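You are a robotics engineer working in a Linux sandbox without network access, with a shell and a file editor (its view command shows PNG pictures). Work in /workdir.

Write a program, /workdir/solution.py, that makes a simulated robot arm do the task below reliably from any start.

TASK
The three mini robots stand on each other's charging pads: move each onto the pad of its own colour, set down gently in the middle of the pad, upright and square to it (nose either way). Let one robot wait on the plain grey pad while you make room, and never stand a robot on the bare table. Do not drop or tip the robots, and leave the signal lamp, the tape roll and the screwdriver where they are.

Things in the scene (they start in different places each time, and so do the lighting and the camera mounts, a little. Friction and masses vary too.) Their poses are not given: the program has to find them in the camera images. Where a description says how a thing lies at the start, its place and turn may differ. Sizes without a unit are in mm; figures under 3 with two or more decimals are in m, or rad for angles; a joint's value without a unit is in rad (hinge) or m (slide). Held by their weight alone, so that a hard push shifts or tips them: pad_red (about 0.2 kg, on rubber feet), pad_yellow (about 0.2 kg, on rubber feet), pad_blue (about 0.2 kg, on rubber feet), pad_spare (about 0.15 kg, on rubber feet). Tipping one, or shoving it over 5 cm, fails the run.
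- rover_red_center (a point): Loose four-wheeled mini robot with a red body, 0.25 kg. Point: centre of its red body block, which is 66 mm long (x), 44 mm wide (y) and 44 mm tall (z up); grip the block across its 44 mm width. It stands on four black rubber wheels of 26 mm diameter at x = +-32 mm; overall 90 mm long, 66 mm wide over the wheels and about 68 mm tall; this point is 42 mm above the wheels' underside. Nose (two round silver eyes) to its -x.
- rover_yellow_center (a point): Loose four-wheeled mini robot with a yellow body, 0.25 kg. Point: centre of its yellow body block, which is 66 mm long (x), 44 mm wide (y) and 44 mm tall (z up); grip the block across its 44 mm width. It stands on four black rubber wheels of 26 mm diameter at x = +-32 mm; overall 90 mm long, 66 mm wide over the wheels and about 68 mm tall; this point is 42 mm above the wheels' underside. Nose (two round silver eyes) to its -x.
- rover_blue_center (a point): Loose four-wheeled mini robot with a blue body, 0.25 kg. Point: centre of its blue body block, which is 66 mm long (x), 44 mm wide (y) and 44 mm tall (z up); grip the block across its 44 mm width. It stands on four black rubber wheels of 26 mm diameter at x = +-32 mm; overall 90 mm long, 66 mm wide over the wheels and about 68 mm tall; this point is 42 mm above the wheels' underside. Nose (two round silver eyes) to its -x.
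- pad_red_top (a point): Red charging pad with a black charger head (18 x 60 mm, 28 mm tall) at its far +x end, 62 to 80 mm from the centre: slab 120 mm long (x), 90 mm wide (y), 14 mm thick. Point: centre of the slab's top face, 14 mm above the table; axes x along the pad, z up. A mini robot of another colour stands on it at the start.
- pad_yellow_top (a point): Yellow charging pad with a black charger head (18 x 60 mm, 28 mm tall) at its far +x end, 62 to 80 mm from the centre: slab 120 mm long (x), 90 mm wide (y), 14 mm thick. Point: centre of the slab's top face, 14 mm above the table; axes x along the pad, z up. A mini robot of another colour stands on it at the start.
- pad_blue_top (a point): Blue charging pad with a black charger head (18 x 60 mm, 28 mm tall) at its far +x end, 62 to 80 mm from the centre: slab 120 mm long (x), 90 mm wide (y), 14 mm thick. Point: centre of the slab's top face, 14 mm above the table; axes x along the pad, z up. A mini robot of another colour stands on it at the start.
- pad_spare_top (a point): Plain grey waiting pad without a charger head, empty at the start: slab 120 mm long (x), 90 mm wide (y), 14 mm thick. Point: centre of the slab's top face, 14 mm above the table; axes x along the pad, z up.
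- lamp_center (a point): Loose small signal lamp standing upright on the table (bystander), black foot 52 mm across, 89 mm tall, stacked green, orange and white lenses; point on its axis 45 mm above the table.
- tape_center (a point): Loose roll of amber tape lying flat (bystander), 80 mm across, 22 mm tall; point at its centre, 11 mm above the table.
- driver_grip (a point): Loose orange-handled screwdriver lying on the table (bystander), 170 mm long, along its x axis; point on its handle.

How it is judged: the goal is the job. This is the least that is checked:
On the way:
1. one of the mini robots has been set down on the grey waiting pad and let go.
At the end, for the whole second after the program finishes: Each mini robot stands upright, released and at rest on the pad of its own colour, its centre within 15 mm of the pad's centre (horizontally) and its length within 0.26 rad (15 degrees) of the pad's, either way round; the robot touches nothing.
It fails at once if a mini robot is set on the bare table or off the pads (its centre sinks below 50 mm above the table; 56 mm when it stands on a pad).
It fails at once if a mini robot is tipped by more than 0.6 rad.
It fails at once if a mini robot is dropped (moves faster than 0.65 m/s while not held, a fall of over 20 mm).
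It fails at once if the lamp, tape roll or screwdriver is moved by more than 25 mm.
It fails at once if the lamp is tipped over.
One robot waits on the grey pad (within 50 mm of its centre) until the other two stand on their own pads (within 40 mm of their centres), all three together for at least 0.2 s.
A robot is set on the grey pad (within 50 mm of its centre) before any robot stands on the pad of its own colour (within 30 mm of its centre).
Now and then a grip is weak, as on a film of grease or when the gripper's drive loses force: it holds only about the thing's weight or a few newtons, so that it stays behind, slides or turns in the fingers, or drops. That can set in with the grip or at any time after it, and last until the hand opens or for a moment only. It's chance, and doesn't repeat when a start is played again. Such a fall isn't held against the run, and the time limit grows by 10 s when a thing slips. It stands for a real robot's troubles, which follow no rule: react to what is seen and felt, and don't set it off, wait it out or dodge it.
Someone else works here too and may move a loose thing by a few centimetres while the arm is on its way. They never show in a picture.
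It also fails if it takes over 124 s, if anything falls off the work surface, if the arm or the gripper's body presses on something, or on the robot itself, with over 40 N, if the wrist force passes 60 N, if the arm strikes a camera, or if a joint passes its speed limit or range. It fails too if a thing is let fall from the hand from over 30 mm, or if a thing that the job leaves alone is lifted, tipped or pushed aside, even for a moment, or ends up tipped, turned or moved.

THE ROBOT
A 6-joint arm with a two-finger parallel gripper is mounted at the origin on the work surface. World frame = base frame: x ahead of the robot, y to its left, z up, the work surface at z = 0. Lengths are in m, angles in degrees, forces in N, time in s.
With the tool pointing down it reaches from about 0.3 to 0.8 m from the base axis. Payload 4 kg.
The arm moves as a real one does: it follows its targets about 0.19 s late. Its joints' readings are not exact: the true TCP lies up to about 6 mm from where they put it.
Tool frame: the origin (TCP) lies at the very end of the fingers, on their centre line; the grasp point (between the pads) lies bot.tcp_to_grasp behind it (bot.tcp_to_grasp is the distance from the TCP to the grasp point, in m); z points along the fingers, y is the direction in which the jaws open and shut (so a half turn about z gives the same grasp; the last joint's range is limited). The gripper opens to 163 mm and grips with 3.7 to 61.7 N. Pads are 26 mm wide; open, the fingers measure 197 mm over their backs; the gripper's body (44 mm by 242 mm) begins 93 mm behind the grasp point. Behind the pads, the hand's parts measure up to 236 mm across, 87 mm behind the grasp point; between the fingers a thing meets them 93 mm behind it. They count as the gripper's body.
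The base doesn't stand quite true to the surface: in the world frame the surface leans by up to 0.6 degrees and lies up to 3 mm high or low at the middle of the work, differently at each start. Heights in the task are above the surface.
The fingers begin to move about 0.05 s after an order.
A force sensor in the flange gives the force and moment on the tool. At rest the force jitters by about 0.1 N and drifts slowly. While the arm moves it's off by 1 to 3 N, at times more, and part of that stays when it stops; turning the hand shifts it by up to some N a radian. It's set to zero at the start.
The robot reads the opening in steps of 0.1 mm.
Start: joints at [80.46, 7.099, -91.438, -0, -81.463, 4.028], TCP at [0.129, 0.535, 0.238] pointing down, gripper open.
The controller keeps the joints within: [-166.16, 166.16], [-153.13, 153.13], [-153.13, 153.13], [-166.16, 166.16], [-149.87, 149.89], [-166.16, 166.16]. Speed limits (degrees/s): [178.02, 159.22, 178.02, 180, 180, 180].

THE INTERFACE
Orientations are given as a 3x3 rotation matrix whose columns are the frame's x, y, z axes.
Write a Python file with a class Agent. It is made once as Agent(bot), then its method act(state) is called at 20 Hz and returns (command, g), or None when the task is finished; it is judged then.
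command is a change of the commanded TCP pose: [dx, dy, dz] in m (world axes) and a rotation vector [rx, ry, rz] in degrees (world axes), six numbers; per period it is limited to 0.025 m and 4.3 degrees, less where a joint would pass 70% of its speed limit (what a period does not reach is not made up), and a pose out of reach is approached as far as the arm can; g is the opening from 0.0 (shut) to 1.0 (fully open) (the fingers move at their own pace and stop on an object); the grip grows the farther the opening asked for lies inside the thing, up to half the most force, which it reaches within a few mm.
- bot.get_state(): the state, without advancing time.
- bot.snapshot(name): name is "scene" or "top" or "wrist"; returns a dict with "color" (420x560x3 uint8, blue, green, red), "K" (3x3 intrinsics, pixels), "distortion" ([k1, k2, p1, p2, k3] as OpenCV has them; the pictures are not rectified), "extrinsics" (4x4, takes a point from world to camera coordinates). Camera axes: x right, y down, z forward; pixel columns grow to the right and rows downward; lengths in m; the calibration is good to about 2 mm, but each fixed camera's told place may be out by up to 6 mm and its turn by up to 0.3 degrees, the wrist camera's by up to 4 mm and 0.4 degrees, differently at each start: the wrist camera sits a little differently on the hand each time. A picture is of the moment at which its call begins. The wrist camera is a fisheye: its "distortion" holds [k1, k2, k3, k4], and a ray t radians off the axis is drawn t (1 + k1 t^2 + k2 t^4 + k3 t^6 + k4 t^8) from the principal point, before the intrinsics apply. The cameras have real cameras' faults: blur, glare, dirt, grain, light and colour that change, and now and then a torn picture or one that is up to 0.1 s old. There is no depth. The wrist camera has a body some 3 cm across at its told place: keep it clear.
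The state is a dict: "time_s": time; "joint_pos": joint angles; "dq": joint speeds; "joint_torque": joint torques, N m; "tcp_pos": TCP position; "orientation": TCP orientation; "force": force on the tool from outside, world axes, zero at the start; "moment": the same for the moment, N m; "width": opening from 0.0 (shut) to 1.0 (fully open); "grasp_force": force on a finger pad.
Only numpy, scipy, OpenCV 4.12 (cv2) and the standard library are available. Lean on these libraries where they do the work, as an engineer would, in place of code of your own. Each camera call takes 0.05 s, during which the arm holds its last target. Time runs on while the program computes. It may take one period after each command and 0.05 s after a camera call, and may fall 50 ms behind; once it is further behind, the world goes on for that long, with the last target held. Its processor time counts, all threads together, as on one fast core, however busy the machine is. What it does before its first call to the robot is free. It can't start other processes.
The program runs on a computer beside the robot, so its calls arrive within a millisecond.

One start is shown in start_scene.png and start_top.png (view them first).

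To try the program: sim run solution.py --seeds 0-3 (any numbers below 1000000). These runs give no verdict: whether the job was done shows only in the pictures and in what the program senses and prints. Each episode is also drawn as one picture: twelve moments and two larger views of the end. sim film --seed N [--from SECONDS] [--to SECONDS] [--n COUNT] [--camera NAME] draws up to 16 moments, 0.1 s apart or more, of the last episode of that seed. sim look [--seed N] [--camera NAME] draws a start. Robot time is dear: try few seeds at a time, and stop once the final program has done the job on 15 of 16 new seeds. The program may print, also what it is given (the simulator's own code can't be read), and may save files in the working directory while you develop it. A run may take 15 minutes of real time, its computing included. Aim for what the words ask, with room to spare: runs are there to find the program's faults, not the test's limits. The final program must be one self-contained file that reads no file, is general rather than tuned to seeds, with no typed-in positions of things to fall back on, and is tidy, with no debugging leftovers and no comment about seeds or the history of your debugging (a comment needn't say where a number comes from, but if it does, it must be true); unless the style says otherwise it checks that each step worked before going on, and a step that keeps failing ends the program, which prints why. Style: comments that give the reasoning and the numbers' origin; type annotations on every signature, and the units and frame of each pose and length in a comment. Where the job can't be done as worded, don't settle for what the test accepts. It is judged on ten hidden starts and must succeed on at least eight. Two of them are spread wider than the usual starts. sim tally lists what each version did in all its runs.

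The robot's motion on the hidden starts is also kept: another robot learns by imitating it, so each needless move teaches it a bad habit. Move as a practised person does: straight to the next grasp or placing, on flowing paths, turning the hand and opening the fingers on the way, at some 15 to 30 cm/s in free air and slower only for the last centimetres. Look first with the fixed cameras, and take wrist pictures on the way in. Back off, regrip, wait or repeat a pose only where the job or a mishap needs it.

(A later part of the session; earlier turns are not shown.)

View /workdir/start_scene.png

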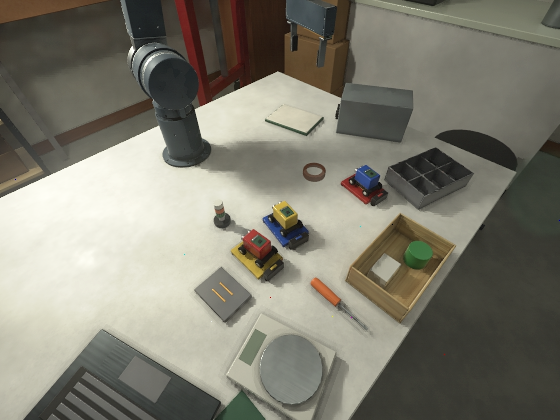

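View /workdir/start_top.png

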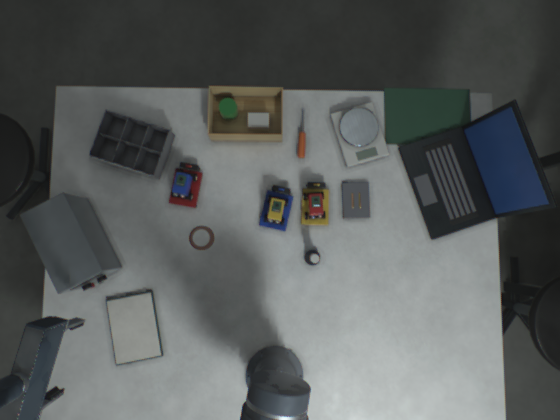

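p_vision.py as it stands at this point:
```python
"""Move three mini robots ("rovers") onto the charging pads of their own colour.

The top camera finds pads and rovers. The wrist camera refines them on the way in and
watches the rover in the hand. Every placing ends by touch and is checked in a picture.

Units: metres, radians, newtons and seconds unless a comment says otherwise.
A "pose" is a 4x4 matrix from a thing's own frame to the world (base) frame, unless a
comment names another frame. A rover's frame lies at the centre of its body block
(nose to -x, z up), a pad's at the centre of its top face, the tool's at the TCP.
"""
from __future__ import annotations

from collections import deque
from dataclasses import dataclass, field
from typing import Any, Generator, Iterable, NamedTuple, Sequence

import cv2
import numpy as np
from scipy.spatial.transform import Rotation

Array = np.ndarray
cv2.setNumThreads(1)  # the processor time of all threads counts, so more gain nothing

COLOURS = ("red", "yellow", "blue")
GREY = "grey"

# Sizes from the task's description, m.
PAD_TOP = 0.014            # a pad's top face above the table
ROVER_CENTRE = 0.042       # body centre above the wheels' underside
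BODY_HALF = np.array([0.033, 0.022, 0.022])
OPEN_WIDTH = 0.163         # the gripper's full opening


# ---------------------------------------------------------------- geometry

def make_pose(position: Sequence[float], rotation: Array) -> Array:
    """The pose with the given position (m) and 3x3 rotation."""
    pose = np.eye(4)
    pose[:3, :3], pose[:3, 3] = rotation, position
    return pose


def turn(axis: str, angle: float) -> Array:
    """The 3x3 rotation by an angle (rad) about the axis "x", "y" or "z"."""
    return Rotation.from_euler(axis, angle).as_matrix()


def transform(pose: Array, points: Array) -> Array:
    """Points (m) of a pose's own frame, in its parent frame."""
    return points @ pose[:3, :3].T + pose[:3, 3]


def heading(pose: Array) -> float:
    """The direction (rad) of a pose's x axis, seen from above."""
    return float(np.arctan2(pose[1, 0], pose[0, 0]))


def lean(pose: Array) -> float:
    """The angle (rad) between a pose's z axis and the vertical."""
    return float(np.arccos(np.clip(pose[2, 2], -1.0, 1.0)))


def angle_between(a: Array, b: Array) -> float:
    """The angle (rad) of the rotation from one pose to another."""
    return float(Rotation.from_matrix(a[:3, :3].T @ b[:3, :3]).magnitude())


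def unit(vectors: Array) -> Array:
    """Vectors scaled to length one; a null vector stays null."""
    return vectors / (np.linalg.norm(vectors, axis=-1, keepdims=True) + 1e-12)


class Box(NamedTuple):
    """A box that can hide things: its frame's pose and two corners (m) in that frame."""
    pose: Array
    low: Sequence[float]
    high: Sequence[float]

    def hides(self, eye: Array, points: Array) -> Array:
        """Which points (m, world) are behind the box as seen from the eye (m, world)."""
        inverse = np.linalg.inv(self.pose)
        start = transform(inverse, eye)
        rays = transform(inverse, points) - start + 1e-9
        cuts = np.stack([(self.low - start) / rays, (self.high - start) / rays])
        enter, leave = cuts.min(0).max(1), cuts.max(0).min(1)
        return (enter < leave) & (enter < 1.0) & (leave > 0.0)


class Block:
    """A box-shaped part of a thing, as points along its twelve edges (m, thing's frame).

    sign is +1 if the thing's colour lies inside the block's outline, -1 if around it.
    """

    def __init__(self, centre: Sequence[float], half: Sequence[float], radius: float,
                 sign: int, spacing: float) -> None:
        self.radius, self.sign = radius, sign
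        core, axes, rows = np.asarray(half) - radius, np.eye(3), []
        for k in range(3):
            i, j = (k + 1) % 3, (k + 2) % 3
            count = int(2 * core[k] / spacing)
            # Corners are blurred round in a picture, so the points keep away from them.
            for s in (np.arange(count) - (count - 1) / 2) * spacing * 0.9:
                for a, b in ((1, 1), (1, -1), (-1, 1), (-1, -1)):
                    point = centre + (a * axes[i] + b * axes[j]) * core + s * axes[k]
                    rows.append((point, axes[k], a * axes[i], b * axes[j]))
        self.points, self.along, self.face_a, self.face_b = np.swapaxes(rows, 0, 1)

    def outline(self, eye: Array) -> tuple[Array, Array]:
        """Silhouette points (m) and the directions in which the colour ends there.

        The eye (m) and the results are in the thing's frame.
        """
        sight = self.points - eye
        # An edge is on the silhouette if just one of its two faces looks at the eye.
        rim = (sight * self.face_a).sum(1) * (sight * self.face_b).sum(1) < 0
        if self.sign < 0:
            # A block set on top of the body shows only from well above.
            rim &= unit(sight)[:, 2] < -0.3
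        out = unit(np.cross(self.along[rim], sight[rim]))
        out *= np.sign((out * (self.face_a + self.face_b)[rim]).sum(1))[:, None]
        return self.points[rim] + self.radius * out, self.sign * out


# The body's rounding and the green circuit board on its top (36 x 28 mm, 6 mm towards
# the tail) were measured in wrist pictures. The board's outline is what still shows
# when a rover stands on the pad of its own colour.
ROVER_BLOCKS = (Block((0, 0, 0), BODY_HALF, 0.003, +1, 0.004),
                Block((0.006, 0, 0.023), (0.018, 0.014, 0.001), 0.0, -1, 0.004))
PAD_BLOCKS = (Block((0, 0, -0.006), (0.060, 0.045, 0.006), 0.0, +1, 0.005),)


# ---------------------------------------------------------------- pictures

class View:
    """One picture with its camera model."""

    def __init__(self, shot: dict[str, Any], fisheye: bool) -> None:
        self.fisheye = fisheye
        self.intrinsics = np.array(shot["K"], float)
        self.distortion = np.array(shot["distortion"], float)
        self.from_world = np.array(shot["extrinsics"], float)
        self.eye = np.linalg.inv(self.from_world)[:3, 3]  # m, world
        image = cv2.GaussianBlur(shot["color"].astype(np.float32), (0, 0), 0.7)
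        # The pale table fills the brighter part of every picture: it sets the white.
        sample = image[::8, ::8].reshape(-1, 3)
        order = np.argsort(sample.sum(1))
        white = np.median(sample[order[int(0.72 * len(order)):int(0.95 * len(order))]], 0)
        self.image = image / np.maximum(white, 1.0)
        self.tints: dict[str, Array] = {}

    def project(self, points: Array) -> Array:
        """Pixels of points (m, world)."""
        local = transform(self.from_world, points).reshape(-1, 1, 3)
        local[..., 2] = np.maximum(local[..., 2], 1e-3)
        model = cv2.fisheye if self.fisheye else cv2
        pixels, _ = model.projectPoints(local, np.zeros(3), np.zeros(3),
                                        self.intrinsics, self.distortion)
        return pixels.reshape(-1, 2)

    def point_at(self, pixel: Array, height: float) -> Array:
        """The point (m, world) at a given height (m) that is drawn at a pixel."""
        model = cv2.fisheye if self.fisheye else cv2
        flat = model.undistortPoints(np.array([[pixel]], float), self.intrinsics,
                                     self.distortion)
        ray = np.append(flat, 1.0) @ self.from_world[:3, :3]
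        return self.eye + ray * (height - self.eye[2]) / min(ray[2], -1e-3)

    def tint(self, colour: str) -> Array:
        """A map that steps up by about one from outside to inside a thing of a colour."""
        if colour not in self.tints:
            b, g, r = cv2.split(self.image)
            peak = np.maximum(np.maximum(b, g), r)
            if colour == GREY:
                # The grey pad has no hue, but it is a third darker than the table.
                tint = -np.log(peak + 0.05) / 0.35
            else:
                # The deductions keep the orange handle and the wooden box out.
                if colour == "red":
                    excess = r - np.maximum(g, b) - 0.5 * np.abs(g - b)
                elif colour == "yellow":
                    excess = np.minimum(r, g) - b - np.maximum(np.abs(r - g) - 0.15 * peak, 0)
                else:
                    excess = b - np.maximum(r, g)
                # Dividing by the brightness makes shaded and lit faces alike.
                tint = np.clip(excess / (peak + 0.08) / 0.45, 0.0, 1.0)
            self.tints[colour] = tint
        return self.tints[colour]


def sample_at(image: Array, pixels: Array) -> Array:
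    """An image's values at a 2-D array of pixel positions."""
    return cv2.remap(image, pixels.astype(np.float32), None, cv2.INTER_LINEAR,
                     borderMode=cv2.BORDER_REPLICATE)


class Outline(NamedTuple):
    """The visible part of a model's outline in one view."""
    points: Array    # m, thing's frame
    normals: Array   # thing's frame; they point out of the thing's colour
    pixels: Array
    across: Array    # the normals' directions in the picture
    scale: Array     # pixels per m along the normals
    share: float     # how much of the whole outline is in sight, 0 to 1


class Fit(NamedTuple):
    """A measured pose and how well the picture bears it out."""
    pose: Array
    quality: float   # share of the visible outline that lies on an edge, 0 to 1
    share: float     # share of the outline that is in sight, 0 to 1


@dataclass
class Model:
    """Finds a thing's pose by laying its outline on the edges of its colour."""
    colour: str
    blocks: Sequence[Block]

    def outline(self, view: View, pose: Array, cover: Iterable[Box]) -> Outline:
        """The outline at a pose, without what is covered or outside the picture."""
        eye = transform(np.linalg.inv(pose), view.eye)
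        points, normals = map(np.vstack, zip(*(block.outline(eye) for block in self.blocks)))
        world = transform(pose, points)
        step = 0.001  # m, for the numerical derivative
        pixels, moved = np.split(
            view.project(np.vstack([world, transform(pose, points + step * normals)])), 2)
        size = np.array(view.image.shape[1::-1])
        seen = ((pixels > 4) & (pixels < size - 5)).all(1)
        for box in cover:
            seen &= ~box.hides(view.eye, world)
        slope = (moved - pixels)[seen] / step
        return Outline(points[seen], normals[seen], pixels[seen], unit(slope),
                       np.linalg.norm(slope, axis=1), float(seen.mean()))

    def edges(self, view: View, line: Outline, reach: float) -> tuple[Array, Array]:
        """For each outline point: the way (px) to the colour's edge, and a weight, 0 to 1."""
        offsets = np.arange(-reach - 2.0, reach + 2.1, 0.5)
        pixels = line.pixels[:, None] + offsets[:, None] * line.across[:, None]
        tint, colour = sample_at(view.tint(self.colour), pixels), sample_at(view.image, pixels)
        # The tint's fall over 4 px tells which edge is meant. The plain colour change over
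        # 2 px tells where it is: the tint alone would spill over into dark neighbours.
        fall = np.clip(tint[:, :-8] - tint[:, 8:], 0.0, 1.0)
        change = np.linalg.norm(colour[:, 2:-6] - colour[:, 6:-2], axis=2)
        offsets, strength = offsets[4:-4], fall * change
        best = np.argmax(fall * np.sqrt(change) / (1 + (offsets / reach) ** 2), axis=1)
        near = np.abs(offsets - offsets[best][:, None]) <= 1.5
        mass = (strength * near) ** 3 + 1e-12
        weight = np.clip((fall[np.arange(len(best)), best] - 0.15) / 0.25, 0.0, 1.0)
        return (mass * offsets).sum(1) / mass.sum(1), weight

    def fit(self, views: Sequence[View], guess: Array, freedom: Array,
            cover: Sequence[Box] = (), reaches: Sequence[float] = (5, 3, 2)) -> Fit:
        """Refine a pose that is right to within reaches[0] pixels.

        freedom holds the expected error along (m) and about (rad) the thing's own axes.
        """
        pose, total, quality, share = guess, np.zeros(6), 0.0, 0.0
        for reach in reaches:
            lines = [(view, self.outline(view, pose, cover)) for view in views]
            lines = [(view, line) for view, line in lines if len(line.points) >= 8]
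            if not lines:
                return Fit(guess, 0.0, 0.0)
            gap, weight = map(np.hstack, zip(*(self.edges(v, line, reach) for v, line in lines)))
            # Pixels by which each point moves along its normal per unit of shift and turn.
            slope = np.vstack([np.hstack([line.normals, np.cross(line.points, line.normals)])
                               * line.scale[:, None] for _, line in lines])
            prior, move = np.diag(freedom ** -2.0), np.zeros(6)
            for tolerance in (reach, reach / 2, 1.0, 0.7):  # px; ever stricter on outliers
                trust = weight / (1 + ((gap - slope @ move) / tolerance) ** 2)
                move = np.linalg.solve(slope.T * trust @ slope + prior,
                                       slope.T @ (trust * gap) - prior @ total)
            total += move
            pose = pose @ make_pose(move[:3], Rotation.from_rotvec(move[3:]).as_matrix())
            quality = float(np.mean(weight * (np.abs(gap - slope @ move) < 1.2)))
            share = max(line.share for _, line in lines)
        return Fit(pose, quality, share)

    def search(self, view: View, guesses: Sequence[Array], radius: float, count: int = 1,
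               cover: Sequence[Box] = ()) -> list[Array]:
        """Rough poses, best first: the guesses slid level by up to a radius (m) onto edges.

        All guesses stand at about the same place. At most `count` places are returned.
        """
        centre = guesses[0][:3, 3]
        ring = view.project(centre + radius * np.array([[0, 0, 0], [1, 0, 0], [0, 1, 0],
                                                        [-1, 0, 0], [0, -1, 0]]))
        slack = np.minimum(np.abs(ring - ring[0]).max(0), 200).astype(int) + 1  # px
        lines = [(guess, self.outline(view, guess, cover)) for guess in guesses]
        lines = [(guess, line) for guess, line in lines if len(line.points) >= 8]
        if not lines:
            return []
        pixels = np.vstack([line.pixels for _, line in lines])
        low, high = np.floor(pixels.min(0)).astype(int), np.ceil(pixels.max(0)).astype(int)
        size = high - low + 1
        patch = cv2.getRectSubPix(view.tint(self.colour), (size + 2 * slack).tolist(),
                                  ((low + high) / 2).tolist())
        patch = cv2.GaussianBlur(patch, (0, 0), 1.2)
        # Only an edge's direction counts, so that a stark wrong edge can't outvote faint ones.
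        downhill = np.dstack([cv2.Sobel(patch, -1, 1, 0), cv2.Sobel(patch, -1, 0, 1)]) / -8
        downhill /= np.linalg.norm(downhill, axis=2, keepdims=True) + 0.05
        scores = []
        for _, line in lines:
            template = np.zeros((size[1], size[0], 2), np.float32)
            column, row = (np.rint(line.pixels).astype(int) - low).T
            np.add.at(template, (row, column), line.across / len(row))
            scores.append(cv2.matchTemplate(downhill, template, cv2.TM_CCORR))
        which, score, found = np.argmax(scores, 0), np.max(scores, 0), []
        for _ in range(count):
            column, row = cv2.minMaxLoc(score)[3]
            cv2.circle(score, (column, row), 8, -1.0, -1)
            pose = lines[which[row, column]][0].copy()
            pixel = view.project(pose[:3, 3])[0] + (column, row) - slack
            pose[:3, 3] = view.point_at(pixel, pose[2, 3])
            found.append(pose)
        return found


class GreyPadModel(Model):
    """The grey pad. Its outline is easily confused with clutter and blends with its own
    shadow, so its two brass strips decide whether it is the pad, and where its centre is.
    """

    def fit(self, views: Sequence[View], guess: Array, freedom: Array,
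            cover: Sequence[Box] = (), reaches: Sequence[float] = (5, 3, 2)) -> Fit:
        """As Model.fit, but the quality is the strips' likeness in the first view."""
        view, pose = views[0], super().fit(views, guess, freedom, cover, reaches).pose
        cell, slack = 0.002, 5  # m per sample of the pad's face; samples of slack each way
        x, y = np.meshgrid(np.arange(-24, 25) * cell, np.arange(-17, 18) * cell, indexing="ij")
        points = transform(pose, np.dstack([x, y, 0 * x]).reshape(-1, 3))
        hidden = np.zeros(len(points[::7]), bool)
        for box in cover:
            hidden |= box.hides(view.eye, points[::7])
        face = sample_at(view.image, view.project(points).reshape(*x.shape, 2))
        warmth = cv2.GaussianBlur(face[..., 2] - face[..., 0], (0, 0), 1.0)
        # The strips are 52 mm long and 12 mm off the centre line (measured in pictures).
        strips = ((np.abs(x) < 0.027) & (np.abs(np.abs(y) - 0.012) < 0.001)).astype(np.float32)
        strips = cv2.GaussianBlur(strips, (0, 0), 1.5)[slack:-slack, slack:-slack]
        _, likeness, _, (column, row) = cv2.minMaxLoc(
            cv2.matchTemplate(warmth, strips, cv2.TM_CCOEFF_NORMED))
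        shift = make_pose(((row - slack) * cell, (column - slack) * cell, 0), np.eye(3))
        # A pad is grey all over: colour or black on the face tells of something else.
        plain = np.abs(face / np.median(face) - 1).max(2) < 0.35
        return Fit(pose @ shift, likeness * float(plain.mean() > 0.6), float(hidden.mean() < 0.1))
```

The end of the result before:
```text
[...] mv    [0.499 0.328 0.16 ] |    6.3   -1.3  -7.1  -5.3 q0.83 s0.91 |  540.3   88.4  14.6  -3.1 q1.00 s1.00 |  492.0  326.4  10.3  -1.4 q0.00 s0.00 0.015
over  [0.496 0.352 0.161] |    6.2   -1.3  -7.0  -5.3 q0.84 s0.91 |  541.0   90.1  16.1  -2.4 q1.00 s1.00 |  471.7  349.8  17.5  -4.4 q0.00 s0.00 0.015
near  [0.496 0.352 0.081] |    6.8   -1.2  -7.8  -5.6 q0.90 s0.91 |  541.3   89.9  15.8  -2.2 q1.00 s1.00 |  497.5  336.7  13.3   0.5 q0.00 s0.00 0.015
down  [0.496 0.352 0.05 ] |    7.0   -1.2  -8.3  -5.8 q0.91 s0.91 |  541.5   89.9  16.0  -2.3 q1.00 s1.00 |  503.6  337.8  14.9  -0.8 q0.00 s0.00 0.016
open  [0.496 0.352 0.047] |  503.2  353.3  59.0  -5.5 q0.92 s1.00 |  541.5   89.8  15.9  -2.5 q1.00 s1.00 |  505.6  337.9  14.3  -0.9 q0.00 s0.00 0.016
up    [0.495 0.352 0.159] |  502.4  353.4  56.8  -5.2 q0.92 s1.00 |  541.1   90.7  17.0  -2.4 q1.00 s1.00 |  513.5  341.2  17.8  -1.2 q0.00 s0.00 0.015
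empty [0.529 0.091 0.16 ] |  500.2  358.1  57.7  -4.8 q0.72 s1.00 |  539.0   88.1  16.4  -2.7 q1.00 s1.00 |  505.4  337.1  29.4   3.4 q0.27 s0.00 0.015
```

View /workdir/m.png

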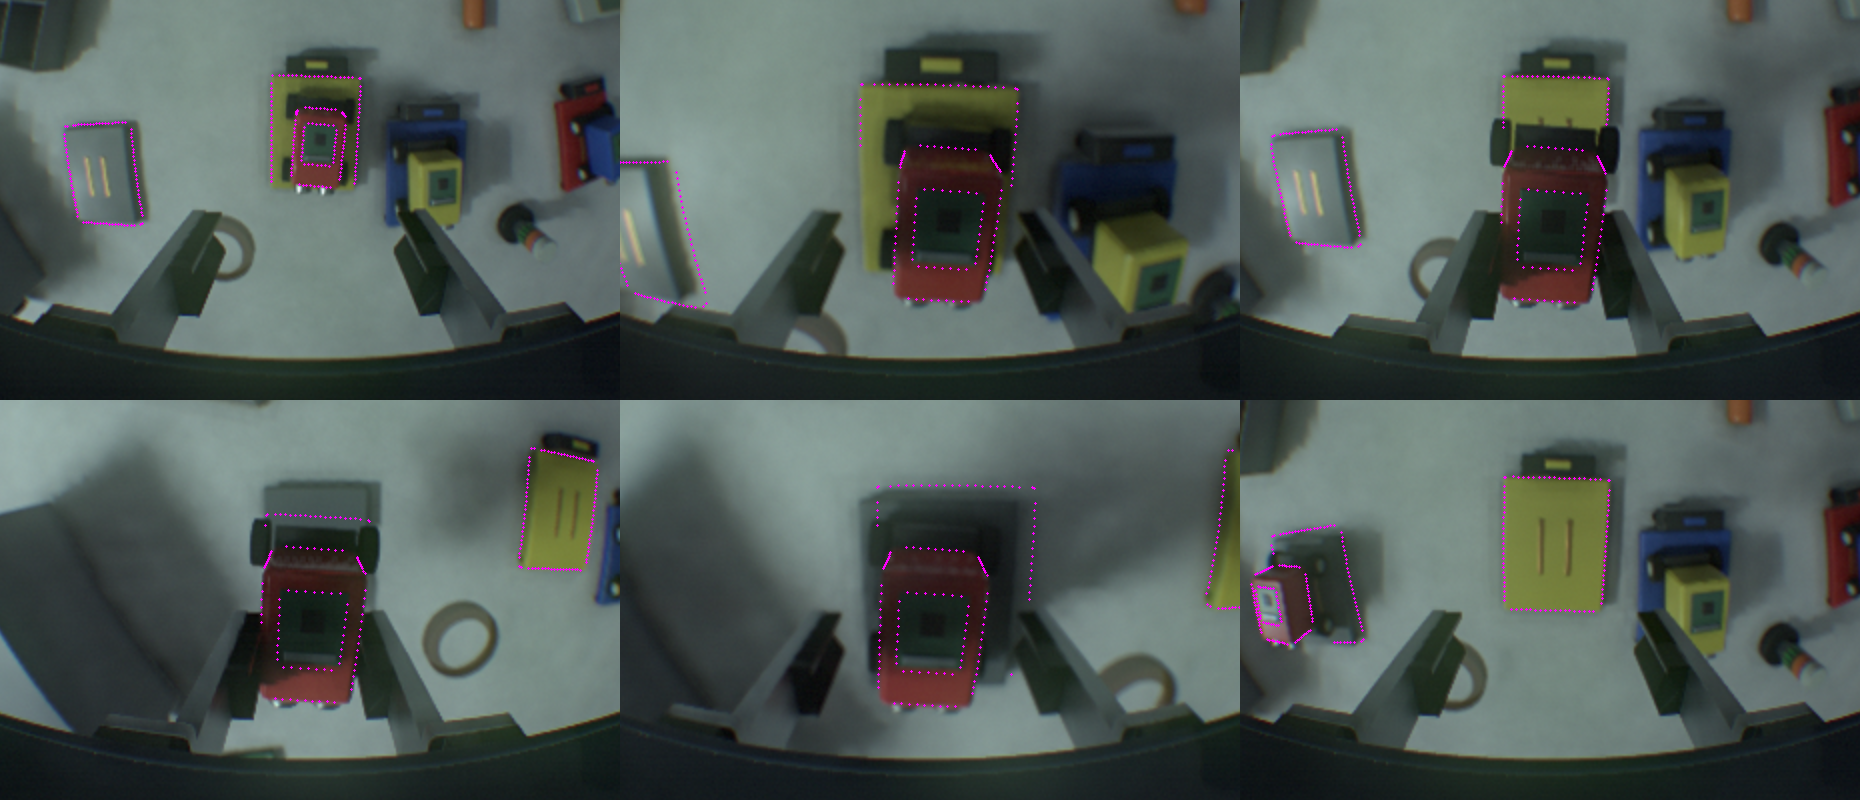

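```bash
cd /workdir; cat > p_task.py <<'E'


# ---------------------------------------------------------------- things

def expected_error(x: float, y: float, z: float, roll: float, pitch: float,
                   yaw: float) -> Array:
    """How far a fit may move a thing along (m) and about (rad) its axes; 0 locks one."""
    return np.maximum([x, y, z, roll, pitch, yaw], 1e-5)


LEVEL = expected_error(0.02, 0.02, 0, 0, 0, 0.3)         # height taken as known
STANDING = expected_error(0.02, 0.02, 0.004, 0, 0, 0.3)  # height found from apparent size
HELD = expected_error(0.01, 0.003, 0.01, 0, 0.1, 0.1)    # it can swing about the jaws' axis
TUMBLED = expected_error(0.01, 0.01, 0.01, 0.2, 0.2, 0.2)

GOOD_FIT = 0.6       # right fits score 0.7 to 1 and wrong ones mostly under 0.5
MOVED_BY = 0.045     # m; search radius for a thing that was moved "a few centimetres"
WRIST_RANGE = 0.2    # m from the TCP, level; beyond it the top camera measures better


class Mishap(Exception):
    """A step went wrong in a way that another try may put right."""


class GiveUp(Exception):
    """The job can't be finished."""


@dataclass(eq=False)
class Thing:
    """A pad or a rover, with the best estimate of its pose."""
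    model: Model
    pose: Array                       # world frame; tool frame while it is held
    freedom: Array = field(default_factory=STANDING.copy)
    recent: deque = field(default_factory=lambda: deque(maxlen=3))  # poses from the wrist
    misses: int = 0                   # wrist pictures in a row that failed to show it

    @property
    def position(self) -> Array:
        """The origin of its frame, m."""
        return self.pose[:3, 3]

    def restart(self, pose: Array, freedom: Array) -> None:
        """Forget the earlier pictures and go on from a pose."""
        self.pose, self.freedom, self.misses = pose, freedom, 0
        self.recent.clear()

    def update(self, pose: Array, drift: Array) -> None:
        """Take in a measured pose; drift is the hand's way (m) in the last 0.1 s."""
        # A stale picture shows a thing displaced along the drift. A jump that this can't
        # explain means that the thing was moved, so the older pictures no longer count.
        jump = pose[:3, 3] - self.position
        jump -= drift * np.clip(jump @ drift / (drift @ drift + 1e-12), 0.0, 1.0)
        if np.linalg.norm(jump) > 0.012:
            self.recent.clear()
        self.recent.appendleft(pose)
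        # The middlemost of three outvotes one stale or torn picture.
        places = np.array([p[:3, 3] for p in self.recent])
        spread = np.linalg.norm(places[:, None] - places, axis=2).sum(1)
        self.pose, self.misses = self.recent[int(np.argmin(spread))], 0


def level_distance(a: Array, b: Array) -> float:
    """The distance (m) between two poses, seen from above."""
    return float(np.linalg.norm(a[:2, 3] - b[:2, 3]))


def skew(a: Array, b: Array) -> float:
    """The angle (rad) between the lengths of two poses, either way round."""
    return abs((heading(a) - heading(b) + np.pi / 2) % np.pi - np.pi / 2)


def above(pad: Array, yaw: float = 0.0) -> Array:
    """The pose of a rover in the middle of a pad, turned by yaw (rad) against it."""
    return pad @ make_pose((0, 0, ROVER_CENTRE), turn("z", yaw))


def best_fit(model: Model, view: View, guesses: Sequence[Array], radius: float, count: int,
             freedom: Array = LEVEL) -> Fit:
    """The best pose within a radius (m) of the guesses and within the arm's reach."""
    fits = [model.fit(view, pose, freedom, reaches=(3, 2))
            for pose in model.search(view, guesses, radius, count)
            if 0.25 < np.linalg.norm(pose[:2, 3]) < 0.85]
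    return max(fits, key=lambda fit: fit.quality, default=Fit(guesses[0], 0.0, 0.0))


def find_things(view: View) -> tuple[dict[str, Thing], dict[str, Thing]]:
    """The pads and the rovers on them, by colour, from a top picture."""
    # The search starts from the middle of the arm's reach and covers all of it.
    guesses = [make_pose((0.55, 0, PAD_TOP), turn("z", yaw))
               for yaw in np.radians(np.arange(-90, 90, 12))]
    pads, rovers = {}, {}
    for colour in (*COLOURS, GREY):
        model = GreyPadModel(GREY, PAD_BLOCKS) if colour == GREY else Model(colour, PAD_BLOCKS)
        fit = best_fit(model, view, guesses, 0.6, 20 if colour == GREY else 3)
        if fit.quality < GOOD_FIT:
            raise Mishap(f"the {colour} pad is not to be seen")
        # The grey pad's shadow adds to its apparent size, so that can't give its height.
        pads[colour] = Thing(model, fit.pose, LEVEL if colour == GREY else STANDING)
    for colour in COLOURS:
        model = Model(colour, (BODY, BOARD))
        fit = max((best_fit(model, view, [above(pads[other].pose, yaw) for yaw in (0, np.pi)],
                            MOVED_BY, 1) for other in COLOURS if other != colour),
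                  key=lambda fit: fit.quality)
        if fit.quality < GOOD_FIT:
            raise Mishap(f"the {colour} rover is not to be seen")
        rovers[colour] = Thing(model, fit.pose)
    return pads, rovers


# ---------------------------------------------------------------- motion

PERIOD = 0.05          # s
TRAVEL_SPEED = 0.27    # m/s, level
RISE_SPEED = 0.2       # m/s
SINK_SPEED = 0.16      # m/s; leaves time for some four pictures on the way down
TOUCH_SPEED = 0.012    # m/s; contact force builds at 9 N/mm (measured), and the arm lags
TURN_SPEED = 0.9       # rad/s; under the limit of 4.3 degrees even in a lengthened period
BRAKING = 0.6          # m/s^2
TURN_BRAKING = 3.5     # rad/s^2


def closing_speed(distance: float, top: float, braking: float) -> float:
    """The speed from which one can still brake softly within a distance (m or rad)."""
    ease = 0.08 * braking  # rounds the last 0.08 s off, so that it doesn't overshoot
    return min(top, float(np.sqrt(2 * braking * max(distance, 0.0) + ease ** 2)) - ease)


def chase(velocity: Array, way: Array, top: float, braking: float, span: float) -> Array:
    """The velocity for the next span (s) towards a goal `way` (m or rad) away."""
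    change = unit(way) * closing_speed(float(np.linalg.norm(way)), top, braking) - velocity
    return velocity + unit(change) * min(np.linalg.norm(change), 1.5 * braking * span)


class Arm:
    """Keeps the commanded TCP pose and steers it smoothly to goals that may shift."""

    def __init__(self, pose: Array) -> None:
        self.pose = pose              # commanded, world frame
        self.velocity = np.zeros(3)   # m/s, world frame
        self.spin = np.zeros(3)       # rad/s, world frame
        self.opening = OPEN_WIDTH     # m, asked of the gripper

    def shift(self, move: Array, twist: Array) -> Array:
        """The command for a move (m) and a rotation vector (rad), in world axes."""
        self.pose = make_pose(self.pose[:3, 3] + move,
                              Rotation.from_rotvec(twist).as_matrix() @ self.pose[:3, :3])
        return np.concatenate([move, np.degrees(twist)])

    def drive(self, way: Array, twist: Array, span: float, sink: float = SINK_SPEED) -> Array:
        """The command for the next span (s) of a way (m) and a twist (rad), in world axes."""
        top = RISE_SPEED if way[2] > 0 else sink
        self.velocity = np.append(chase(self.velocity[:2], way[:2], TRAVEL_SPEED, BRAKING, span),
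                                  chase(self.velocity[2:], way[2:], top, BRAKING, span))
        self.spin = chase(self.spin, twist, TURN_SPEED, TURN_BRAKING, span)
        move = self.velocity * span
        # Stay under the controller's 25 mm a period, or it would lose part of the move.
        return self.shift(unit(move) * min(np.linalg.norm(move), 0.0249), self.spin * span)

    def brake(self) -> Array:
        """The command that brings the arm to rest, or keeps it there."""
        return self.drive(np.zeros(3), np.zeros(3), PERIOD)

    def stop_at(self, height: float) -> Array:
        """The command that stops dead and takes the target back up to a height (m)."""
        self.velocity, self.spin = np.zeros(3), np.zeros(3)
        return self.shift(np.array([0, 0, np.clip(height - self.pose[2, 3], 0, 0.0249)]),
                          np.zeros(3))

    def steer(self, goal: Array, hover: float, cruise: float, span: float,
              sink: float = SINK_SPEED) -> Array:
        """The next command of an up-over-down arc to a goal pose.

        hover is the TCP height (m) from which the hand may shift a little above the goal;
        cruise the height (m) at which it clears everything. Rise, traverse and descent
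        overlap, which rounds the corners. sink is the greatest speed downwards (m/s).
        """
        way = goal[:3, 3] - self.pose[:3, 3]
        twist = Rotation.from_matrix(goal[:3, :3] @ self.pose[:3, :3].T).as_rotvec()
        height = self.pose[2, 3]
        # A twist counts as the way of a point 60 mm from the tool's axis.
        off = np.linalg.norm(way[:2]) + 0.06 * np.linalg.norm(twist)
        if off > 0.05:
            # From high up, glide down only near the goal: tall clutter rings the work area.
            wanted = np.clip(height, cruise, cruise + 0.5 * (off - 0.05))
            # The remaining 50 mm of rise are over before the hand has left the pad.
            free = height > cruise - 0.05
        elif off > 0.014:
            wanted, free = hover, height > hover - 0.01
        else:
            wanted = goal[2, 3] if off < 0.008 else max(goal[2, 3], min(height, hover))
            free = True
        way[2] = wanted - height
        if not free:
            way[:2], twist = 0.0, np.zeros(3)
        return self.drive(way, twist, span, sink)


# ---------------------------------------------------------------- the job

Steps = Generator[Array, None, None]  # a stretch of work, as its commands period by period

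TALLEST = 0.089        # m; the lamp. A rover on a pad reaches 0.082.
CLEARANCE = 0.022      # m, over the tallest thing; covers the table's lean and the arm's error
FINGER_GAP = 0.016     # m at each side of the body; the open fingers also clear the wheels
SQUEEZE = 0.008        # m inside the body; gives the gripper's full 30 N
FIRM_GRIP = 15.0       # N; half of that
TOUCH_FORCE = 3.0      # N; the reading wavers by about 1 N in slow motion
BUMP_FORCE = 12.0      # N; speeding up and braking shift the reading by up to 6 N
TRIES = 5
STEP_TIME = 12.0       # s; over twice what the longest way takes


def facing_out(poses: Iterable[Array]) -> Array:
    """Of equivalent tool poses, the one whose x axis points most away from the base.

    That keeps the last joint mid-range and the wrist camera on the open side.
    """
    return max(poses, key=lambda pose: pose[:2, 0] @ pose[:2, 3])


class Agent:
    """Runs the job as one generator that yields a command each period."""

    def __init__(self, bot: Any) -> None:
        self.bot = bot
        self.state = bot.get_state()
        self.arm = Arm(self.tool)
        self.trail: deque = deque([self.state], maxlen=12)  # the latest states
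        self.pads: dict[str, Thing] = {}
        self.rovers: dict[str, Thing] = {}
        self.held: Thing | None = None
        self.tick = 0
        # The tool's pose in the wrist camera's frame; it ties a picture to the hand.
        self.mount = np.array(bot.snapshot("wrist")["extrinsics"]) @ self.tool
        self.steps = self.run()

    def act(self, state: dict[str, Any]) -> tuple[Array, float] | None:
        """The next command and opening, or None when the job is over."""
        self.state = state
        self.trail.append(state)
        try:
            return next(self.steps), self.arm.opening / OPEN_WIDTH
        except StopIteration:
            print("Done: each rover stands on its own pad.")
        except GiveUp as reason:
            print(f"Giving up: {reason}.")
        return None

    # ------------------------------------------------------------ senses

    @property
    def tool(self) -> Array:
        """The measured TCP pose."""
        return make_pose(self.state["tcp_pos"], self.state["orientation"])

    @property
    def width(self) -> float:
        """The measured opening, m."""
        return self.state["width"] * OPEN_WIDTH

    @property
    def now(self) -> float:
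        """The time, s."""
        return self.state["time_s"]

    def push(self) -> float:
        """The upward force (N) on the tool over its recent level, which drifts."""
        forces = [state["force"][2] for state in self.trail]
        return float(forces[-1] - np.median(forces))

    def view(self, camera: str) -> View:
        """A new picture."""
        return View(self.bot.snapshot(camera), fisheye=camera == "wrist")

    def tool_in(self, view: View) -> Array:
        """The TCP pose at which a wrist picture was taken."""
        return np.linalg.inv(view.from_world) @ self.mount

    def cover(self, tool: Array, thing: Thing) -> list[Box]:
        """What may hide a thing: the hand at a pose, and the other rovers."""
        jaw = self.width / 2
        boxes = [Box(tool, (-0.022, -0.121, -0.2), (0.022, 0.121, -0.11)),
                 Box(tool, (-0.013, jaw, -0.11), (0.013, jaw + 0.018, 0)),
                 Box(tool, (-0.013, -jaw - 0.018, -0.11), (0.013, -jaw, 0))]
        for rover in self.rovers.values():
            if rover is not thing:
                pose = tool @ rover.pose if rover is self.held else rover.pose
                boxes += [Box(pose, (-0.046, -0.034, -0.042), (0.046, 0.034, -0.016)),
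                          Box(pose, (-0.038, -0.023, -0.022), (0.034, 0.023, 0.026))]
        return boxes

    def model_of(self, thing: Thing) -> Model:
        """What shows of a thing: on its own pad, a rover's body blends with the pad."""
        colour = thing.model.colour
        if (thing is self.rovers.get(colour) and thing is not self.held
                and level_distance(thing.pose, self.pads[colour].pose) < 0.04):
            return Model(colour, (BOARD,))
        return thing.model

    def measure(self, view: View, tool: Array, thing: Thing, guess: Array,
                freedom: Array) -> Fit:
        """A thing's pose in a picture: near the guess if it is there, else around it."""
        model, cover = self.model_of(thing), self.cover(tool, thing)
        fit = model.fit(view, guess, freedom, cover)
        if fit.quality < 0.8:
            turned = [guess @ make_pose((0, 0, 0), turn("z", yaw)) for yaw in (0, -0.25, 0.25)]
            for pose in model.search(view, turned, MOVED_BY, 1, cover):
                other = model.fit(view, pose, freedom, cover)
                # Half an outline fits in many places; a far jump needs most of it in sight.
                if other.quality > fit.quality + 0.1 and other.share > 0.55:
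                    fit = other
        return fit

    def look(self, things: Iterable[Thing]) -> None:
        """Update the things that are near the hand from a new wrist picture."""
        view = self.view("wrist")
        tool = self.tool_in(view)
        drift = tool[:3, 3] - self.trail[max(len(self.trail) - 3, 0)]["tcp_pos"]
        for thing in things:
            if thing is self.held:
                fit = self.measure(view, tool, thing, tool @ thing.pose, thing.freedom)
                pose, stale = np.linalg.inv(tool) @ fit.pose, np.zeros(3)
            elif level_distance(thing.pose, tool) < WRIST_RANGE:
                fit = self.measure(view, tool, thing, thing.pose, thing.freedom)
                pose, stale = fit.pose, drift
            else:
                continue
            if fit.quality > GOOD_FIT and fit.share > 0.35:
                thing.update(pose, stale)
            else:
                thing.misses += 1

    def watch(self, *things: Thing) -> float:
        """Look at things every third period; returns the time (s) the next command covers."""
        if not any(thing is self.held or level_distance(thing.pose, self.tool) < WRIST_RANGE
                   for thing in things):
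            return PERIOD
        self.tick = (self.tick + 1) % 3
        if self.tick == 0:
            self.look(things)
        # A picture holds the arm's target for a period. The commands before and after
        # make that up by half each, which keeps the speed even.
        return PERIOD if self.tick == 1 else 1.5 * PERIOD

    def pad_under(self, pose: Array) -> Thing | None:
        """The pad that carries a rover at a pose, if any."""
        pad = min(self.pads.values(), key=lambda pad: level_distance(pad.pose, pose))
        return pad if level_distance(pad.pose, pose) < 0.045 else None

    def set_grey_height(self) -> None:
        """Give the grey pad the height of the nearest pad that the wrist camera measured."""
        grey = self.pads[GREY]
        measured = [pad for pad in self.pads.values() if pad.recent and pad is not grey]
        if measured:
            nearest = min(measured, key=lambda pad: level_distance(pad.pose, grey.pose))
            grey.restart(make_pose((*grey.position[:2], nearest.position[2]),
                                   grey.pose[:3, :3]), LEVEL)

    # ------------------------------------------------------------ steps

    def pause(self, seconds: float) -> Steps:
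        """Come to rest for a time (s)."""
        until = self.now + seconds
        while self.now < until:
            yield self.arm.brake()

    def rise(self, height: float) -> Steps:
        """Move the TCP straight up to at least a height (m)."""
        deadline = self.now + STEP_TIME
        while self.tool[2, 3] < height - 0.005:
            if self.now > deadline:
                raise GiveUp("the hand doesn't rise")
            way = np.array([0, 0, max(height - self.arm.pose[2, 3], 0.0)])
            yield self.arm.drive(way, np.zeros(3), PERIOD)

    def let_go(self, body: float) -> Steps:
        """Open the fingers clear of a body of some width (m)."""
        self.arm.opening = body + 2 * FINGER_GAP
        if self.held:
            self.held.restart(self.tool @ self.held.pose, STANDING)
            self.held = None
        deadline = self.now + 2.0
        while self.width < body + FINGER_GAP / 2:
            if self.now > deadline:
                raise GiveUp("the fingers don't open")
            yield self.arm.brake()

    def grasp_pose(self, rover: Array) -> Array:
        """The tool pose that grips a rover across its body."""
        # Gripping 2 mm above the body's centre keeps the fingertips 6 mm above the wheels.
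        tip = (0, 0, 0.002 - self.bot.tcp_to_grasp)
        return facing_out(rover @ make_pose(tip, turn("z", yaw) @ turn("x", np.pi))
                          for yaw in (0, np.pi))

    def reach(self, rover: Thing, body: float) -> Steps:
        """Bring the open fingers around a rover's body of some width (m)."""
        self.arm.opening = body + 2 * FINGER_GAP
        # The rover's pad is the next to be set on, and it shows best now.
        watched = [rover, *filter(None, [self.pad_under(rover.pose)])]
        rover.restart(rover.pose, rover.freedom)
        deadline = self.now + STEP_TIME
        while True:
            span = self.watch(*watched)
            goal = self.grasp_pose(rover.pose)
            hover = rover.position[2] + 0.04  # fingertips 14 mm over the rover's top
            if len(rover.recent) < 2 or rover.misses > 1:
                goal[2, 3] = min(hover, max(goal[2, 3], self.arm.pose[2, 3]))
            elif (np.linalg.norm(goal[:3, 3] - self.tool[:3, 3]) < 0.004
                  and angle_between(goal, self.tool) < 0.04):
                return
            if self.push() > BUMP_FORCE:
                yield self.arm.stop_at(self.tool[2, 3] + 0.01)
                yield from self.rise(hover + 0.02)
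                raise Mishap("the fingers met something on the way down")
            if rover.misses > 6:
                yield from self.find_again(rover)
                raise Mishap("it was not where it was expected")
            if self.now > deadline:
                raise GiveUp(f"the {rover.model.colour} rover can't be reached")
            yield self.arm.steer(goal, hover, TALLEST + 2 * CLEARANCE, span)

    def grip(self, rover: Thing, body: float) -> Steps:
        """Close on a rover's body of some width (m), and check the hold."""
        self.arm.opening = body - SQUEEZE
        goal, deadline = self.grasp_pose(rover.pose), self.now + 0.8
        while self.state["grasp_force"] < FIRM_GRIP or abs(self.width - body) > 0.005:
            if self.now > deadline:
                problem = f"no firm hold ({self.state['grasp_force']:.0f} N at {self.width:.3f} m)"
                yield from self.let_go(body)
                raise Mishap(problem)
            yield self.arm.steer(goal, goal[2, 3], goal[2, 3], PERIOD)
        self.held = rover
        rover.restart(np.linalg.inv(self.tool) @ rover.pose, HELD)
        self.look([rover])

    def release_pose(self, held: Array, spot: Array) -> Array:
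        """The tool pose that stands a rover (held: its pose in the tool frame) on a spot."""
        pose = facing_out(above(spot, yaw) @ np.linalg.inv(held) for yaw in (0, np.pi))
        if np.pi - lean(pose) < 0.07:
            # A lean this small is the measurement's own scatter: keep the hand plumb.
            centre = transform(pose, held[:3, 3])
            pose[:3, :3] = turn("z", heading(pose)) @ turn("x", np.pi)
            pose[:3, 3] = centre - pose[:3, :3] @ held[:3, 3]
        return pose

    def carry(self, rover: Thing, pad: Thing, body: float) -> Steps:
        """Take the held rover, with a body of some width (m), to a pad until it touches."""
        gripped, start = rover.pose, self.tool @ rover.pose
        source, target, slipped = self.pad_under(start), pad, False
        deadline = self.now + STEP_TIME
        creeping = False
        while True:
            # No pictures in the last millimetres: they would delay the stop.
            span = PERIOD if creeping else self.watch(rover, target)
            if self.width < body - SQUEEZE * 0.75:
                yield from self.let_go(body)
                yield from self.find_again(rover)
                raise Mishap("it slipped out of the fingers")
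            if not slipped and (self.state["grasp_force"] < FIRM_GRIP
                                or np.linalg.norm(rover.position - gripped[:3, 3]) > 0.007
                                or angle_between(rover.pose, gripped) > 0.2):
                slipped = True
                print(f"{self.now:.1f} s: the {rover.model.colour} rover is slipping.")
                # A poor hold must not leave the pad it is still over: set down and regrip.
                if source and level_distance(self.arm.pose, start) < 0.03:
                    target = source
            goal = self.release_pose(rover.pose, target.pose)
            touch = goal[2, 3]  # m; TCP height at which the wheels should land
            doubt = 0.008 if target is self.pads[GREY] or slipped else 0.004  # m
            gap = self.tool[2, 3] - touch
            over_pad = level_distance(self.tool, goal) < 0.01
            # Well past the expected height with no force, it slides in a weak grip: it stands.
            if over_pad and (gap < -doubt - 0.004
                             or gap < doubt + 0.004 and self.push() > TOUCH_FORCE):
                self.arm.opening = body + 2 * FINGER_GAP
                yield self.arm.stop_at(self.tool[2, 3])
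                return
            if self.push() > BUMP_FORCE:
                yield self.arm.stop_at(self.tool[2, 3] + 0.01)
                yield from self.rise(self.tool[2, 3] + 0.03)
                target.restart(target.pose, target.freedom)
            if self.now > deadline:
                raise GiveUp(f"the {target.model.colour} pad can't be reached")
            left = self.arm.pose[2, 3] - touch - doubt
            creeping = over_pad and left < 0.002
            sink = max(TOUCH_SPEED, closing_speed(left, SINK_SPEED, BRAKING))
            goal[2, 3] -= doubt + 0.008
            yield self.arm.steer(goal, touch + 0.03, touch - PAD_TOP + TALLEST + CLEARANCE,
                                 span, sink)

    def is_seated(self, rover: Array, pad: Array) -> bool:
        """Whether a rover stands squarely in a pad's middle, with room to spare."""
        return level_distance(rover, pad) < 0.009 and skew(rover, pad) < 0.15 and lean(rover) < 0.15

    def check_placed(self, rover: Thing, pad: Thing) -> Steps:
        """Make sure in a picture that the rover just let go stands well on the pad."""
        if self.pad_under(rover.pose):
            rover.restart(make_pose(rover.position, turn("z", heading(rover.pose))), STANDING)
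        for _ in range(3):
            self.look([rover])
            if rover.recent and self.is_seated(rover.pose, pad.pose):
                return
            yield self.arm.brake()
        if not rover.recent:
            yield from self.find_again(rover)
        if not self.is_seated(rover.pose, pad.pose):
            raise Mishap(f"it doesn't stand in the middle of the {pad.model.colour} pad yet")

    def find_again(self, rover: Thing) -> Steps:
        """Find a rover that fell or was lost from sight."""
        yield from self.pause(0.6)
        raise GiveUp("lost")

    def move(self, rover: Thing, pad: Thing) -> Steps:
        """Move a rover onto a pad, trying again after a mishap."""
        for _ in range(TRIES):
            body = 2 * BODY_HALF[1]
            try:
                yield from self.reach(rover, body)
                if pad is self.pads[GREY]:
                    self.set_grey_height()
                yield from self.grip(rover, body)
                yield from self.carry(rover, pad, body)
                yield from self.let_go(body)
                yield from self.check_placed(rover, pad)
                return
            except Mishap as mishap:
                print(f"{self.now:.1f} s: {rover.model.colour} rover: {mishap}.")
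        yield from self.rise(TALLEST + CLEARANCE)
        raise GiveUp(f"{TRIES} tries to move the {rover.model.colour} rover failed")

    def survey(self) -> Steps:
        """Find everything with the top camera; a faulty picture is taken again."""
        for _ in range(TRIES):
            try:
                self.pads, self.rovers = find_things(self.view("top"))
                return
            except Mishap as mishap:
                problem = str(mishap)
            yield self.arm.brake()
        raise GiveUp(problem)

    def plan(self) -> list[tuple[Thing, Thing]]:
        """The four moves (rover, pad); of the three possible orders, the shortest."""
        under = {colour: self.pad_under(rover.pose) for colour, rover in self.rovers.items()}
        if len(set(under.values()) - {None}) < len(COLOURS):
            raise GiveUp("the rovers don't stand on one pad each")
        grey, plans = self.pads[GREY], []
        for first in COLOURS:
            # Each move frees the pad that the next rover belongs on.
            second = under[first].model.colour
            third = under[second].model.colour
            moves = [(first, grey), *((c, self.pads[c]) for c in (second, third, first))]
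            sources = [under[first], under[second], under[third], grey]
            stops = [self.tool] + [pad.pose for source, (_, target) in zip(sources, moves)
                                   for pad in (source, target)]
            plans.append((sum(map(level_distance, stops, stops[1:])), moves))
        moves = min(plans, key=lambda plan: plan[0])[1]
        return [(self.rovers[colour], pad) for colour, pad in moves]

    def displaced(self) -> list[str]:
        """The colours of the rovers that are now seen off their pads' middle."""
        views = [self.view(camera) for camera in ("wrist", "top", "scene")]
        tool, off = self.tool, []
        for colour, rover in self.rovers.items():
            pad, verdicts = self.pads[colour], []
            for view in views:
                # Measuring both in one picture cancels that camera's own error.
                base = self.measure(view, tool, pad, pad.pose, LEVEL)
                shift = base.pose @ np.linalg.inv(pad.pose)
                top = self.measure(view, tool, rover, shift @ rover.pose, LEVEL)
                if min(base.quality, top.quality) > 0.75 and min(base.share, top.share) > 0.5:
                    verdicts.append((self.is_seated(top.pose, base.pose),
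                                     np.linalg.inv(shift) @ top.pose))
            if verdicts and not any(seated for seated, _ in verdicts):
                rover.restart(verdicts[0][1], STANDING)
                off.append(colour)
        return off

    def run(self) -> Steps:
        """The whole job."""
        yield from self.survey()
        moves = self.plan()
        for _ in range(TRIES):
            for rover, pad in moves:
                yield from self.move(rover, pad)
            yield from self.rise(TALLEST + 2 * CLEARANCE)
            # Someone may have moved a rover since it was set down.
            moves = [(self.rovers[colour], self.pads[colour]) for colour in self.displaced()]
            if not moves:
                return
        raise GiveUp("the rovers don't stay in the middle of their pads")
E
python3 - <<'E'
s=open('/workdir/p_vision.py').read()
s=s.replace('''ROVER_BLOCKS = (Block((0, 0, 0), BODY_HALF, 0.003, +1, 0.004),
                Block((0.006, 0, 0.023), (0.018, 0.014, 0.001), 0.0, -1, 0.004))''','''BODY = Block((0, 0, 0), BODY_HALF, 0.003, +1, 0.004)
BOARD = Block((0.006, 0, 0.023), (0.018, 0.014, 0.001), 0.0, -1, 0.004)''')
s=s.replace("views: Sequence[View], guess","view: View, guess")
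a=s.index("            lines = [(view, self.outline"); b=s.index("            prior, move =")
s=s[:a]+'''            line = self.outline(view, pose, cover)
            if len(line.points) < 8:
                return Fit(guess, 0.0, 0.0)
            gap, weight = self.edges(view, line, reach)
            # Pixels by which each point moves along its normal per unit of shift and turn.
            slope = np.hstack([line.normals, np.cross(line.points, line.normals)])
            slope *= line.scale[:, None]
'''+s[b:]
s=s.replace("share = max(line.share for _, line in lines)","share = line.share")
s=s.replace("view, pose = views[0], super().fit(views, guess, freedom, cover, reaches).pose","pose = super().fit(view, guess, freedom, cover, reaches).pose").replace(" in the first view",'')
open('/workdir/solution.py','w').write(s+open('/workdir/p_task.py').read())
E
rm p_vision.py p_task.py
cat > dbg.txt <<'E'


# ---- development wrapper: records everything
import pickle, hashlib, time as _t
_Base = Agent
class Agent(_Base):
    def __init__(s, bot):
        s.L=[]; s.I=[]; s.M=[]; s.E=[]; s.id=None
        super().__init__(bot)
    def view(s, camera):
        shot=s.bot.snapshot(camera); s.I.append((s.now,camera,shot,s.state))
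        if s.id is None: s.id=hashlib.md5(np.array(shot['extrinsics']).tobytes()).hexdigest()[:6]
        return View(shot, fisheye=camera=='wrist')
    def measure(s, view, tool, thing, guess, freedom):
        f=super().measure(view,tool,thing,guess,freedom)
        s.M.append((s.now,len(s.I)-1,'pad' if thing in s.pads.values() else 'rover',thing.model.colour,thing is s.held,tool,f.pose,f.quality,f.share)); return f
    def check_placed(s, rover, pad):
        try: yield from super().check_placed(rover,pad)
        finally:
            r=np.linalg.inv(pad.pose)@rover.pose
            print(f"{s.now:.1f} placed {rover.model.colour} on {pad.model.colour}: {np.round(r[:3,3]*1e3,1)} skew {np.degrees(skew(rover.pose,pad.pose)):.1f} n{len(rover.recent)} padn{len(pad.recent)} fz+{max(x['force'][2] for x in s.trail)-s.trail[0]['force'][2]:.1f}")
    def act(s, st):
        t=_t.process_time()
        try: r=super().act(st)
        except Exception:
            import traceback; print(traceback.format_exc()); r=None
        s.L.append((st,s.arm.pose.copy(),s.arm.opening,_t.process_time()-t))
        if r is None:
            print('id',s.id,'t',s.now); pickle.dump((s.L,s.I,s.M),open(f'/workdir/data/r_{s.id}.pkl','wb'))
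        return r
E
cat solution.py dbg.txt > dev.py; sim run dev.py --seeds 1
```

```text
seed 1: ran (28.02 s, 0.92 s of it while the program computed)
  peaks (forces smoothed over 0.04 s; joint_speed as a share of its limit): {'wrist_N': 19.71, 'joint_speed': 0.4}
  printed:
    7.6 placed red on grey: [ 0.5 -0.3 41.9] skew 0.2 n1 padn1 fz+18.5
    13.0 placed yellow on yellow: [-0.2 -0.  40. ] skew 0.2 n1 padn3 fz+24.6
    18.5 placed blue on blue: [ 1.   0.  42.6] skew 0.7 n1 padn3 fz+30.9
    25.5 placed red on red: [ 0.4 -0.3 44.2] skew 0.0 n1 padn3 fz+23.1
    Done: each rover stands on its own pad.
    id 115c8f t 26.3917
seed 1 drawn, picture: /workdir/pics/film_17_1.png
1 run
```

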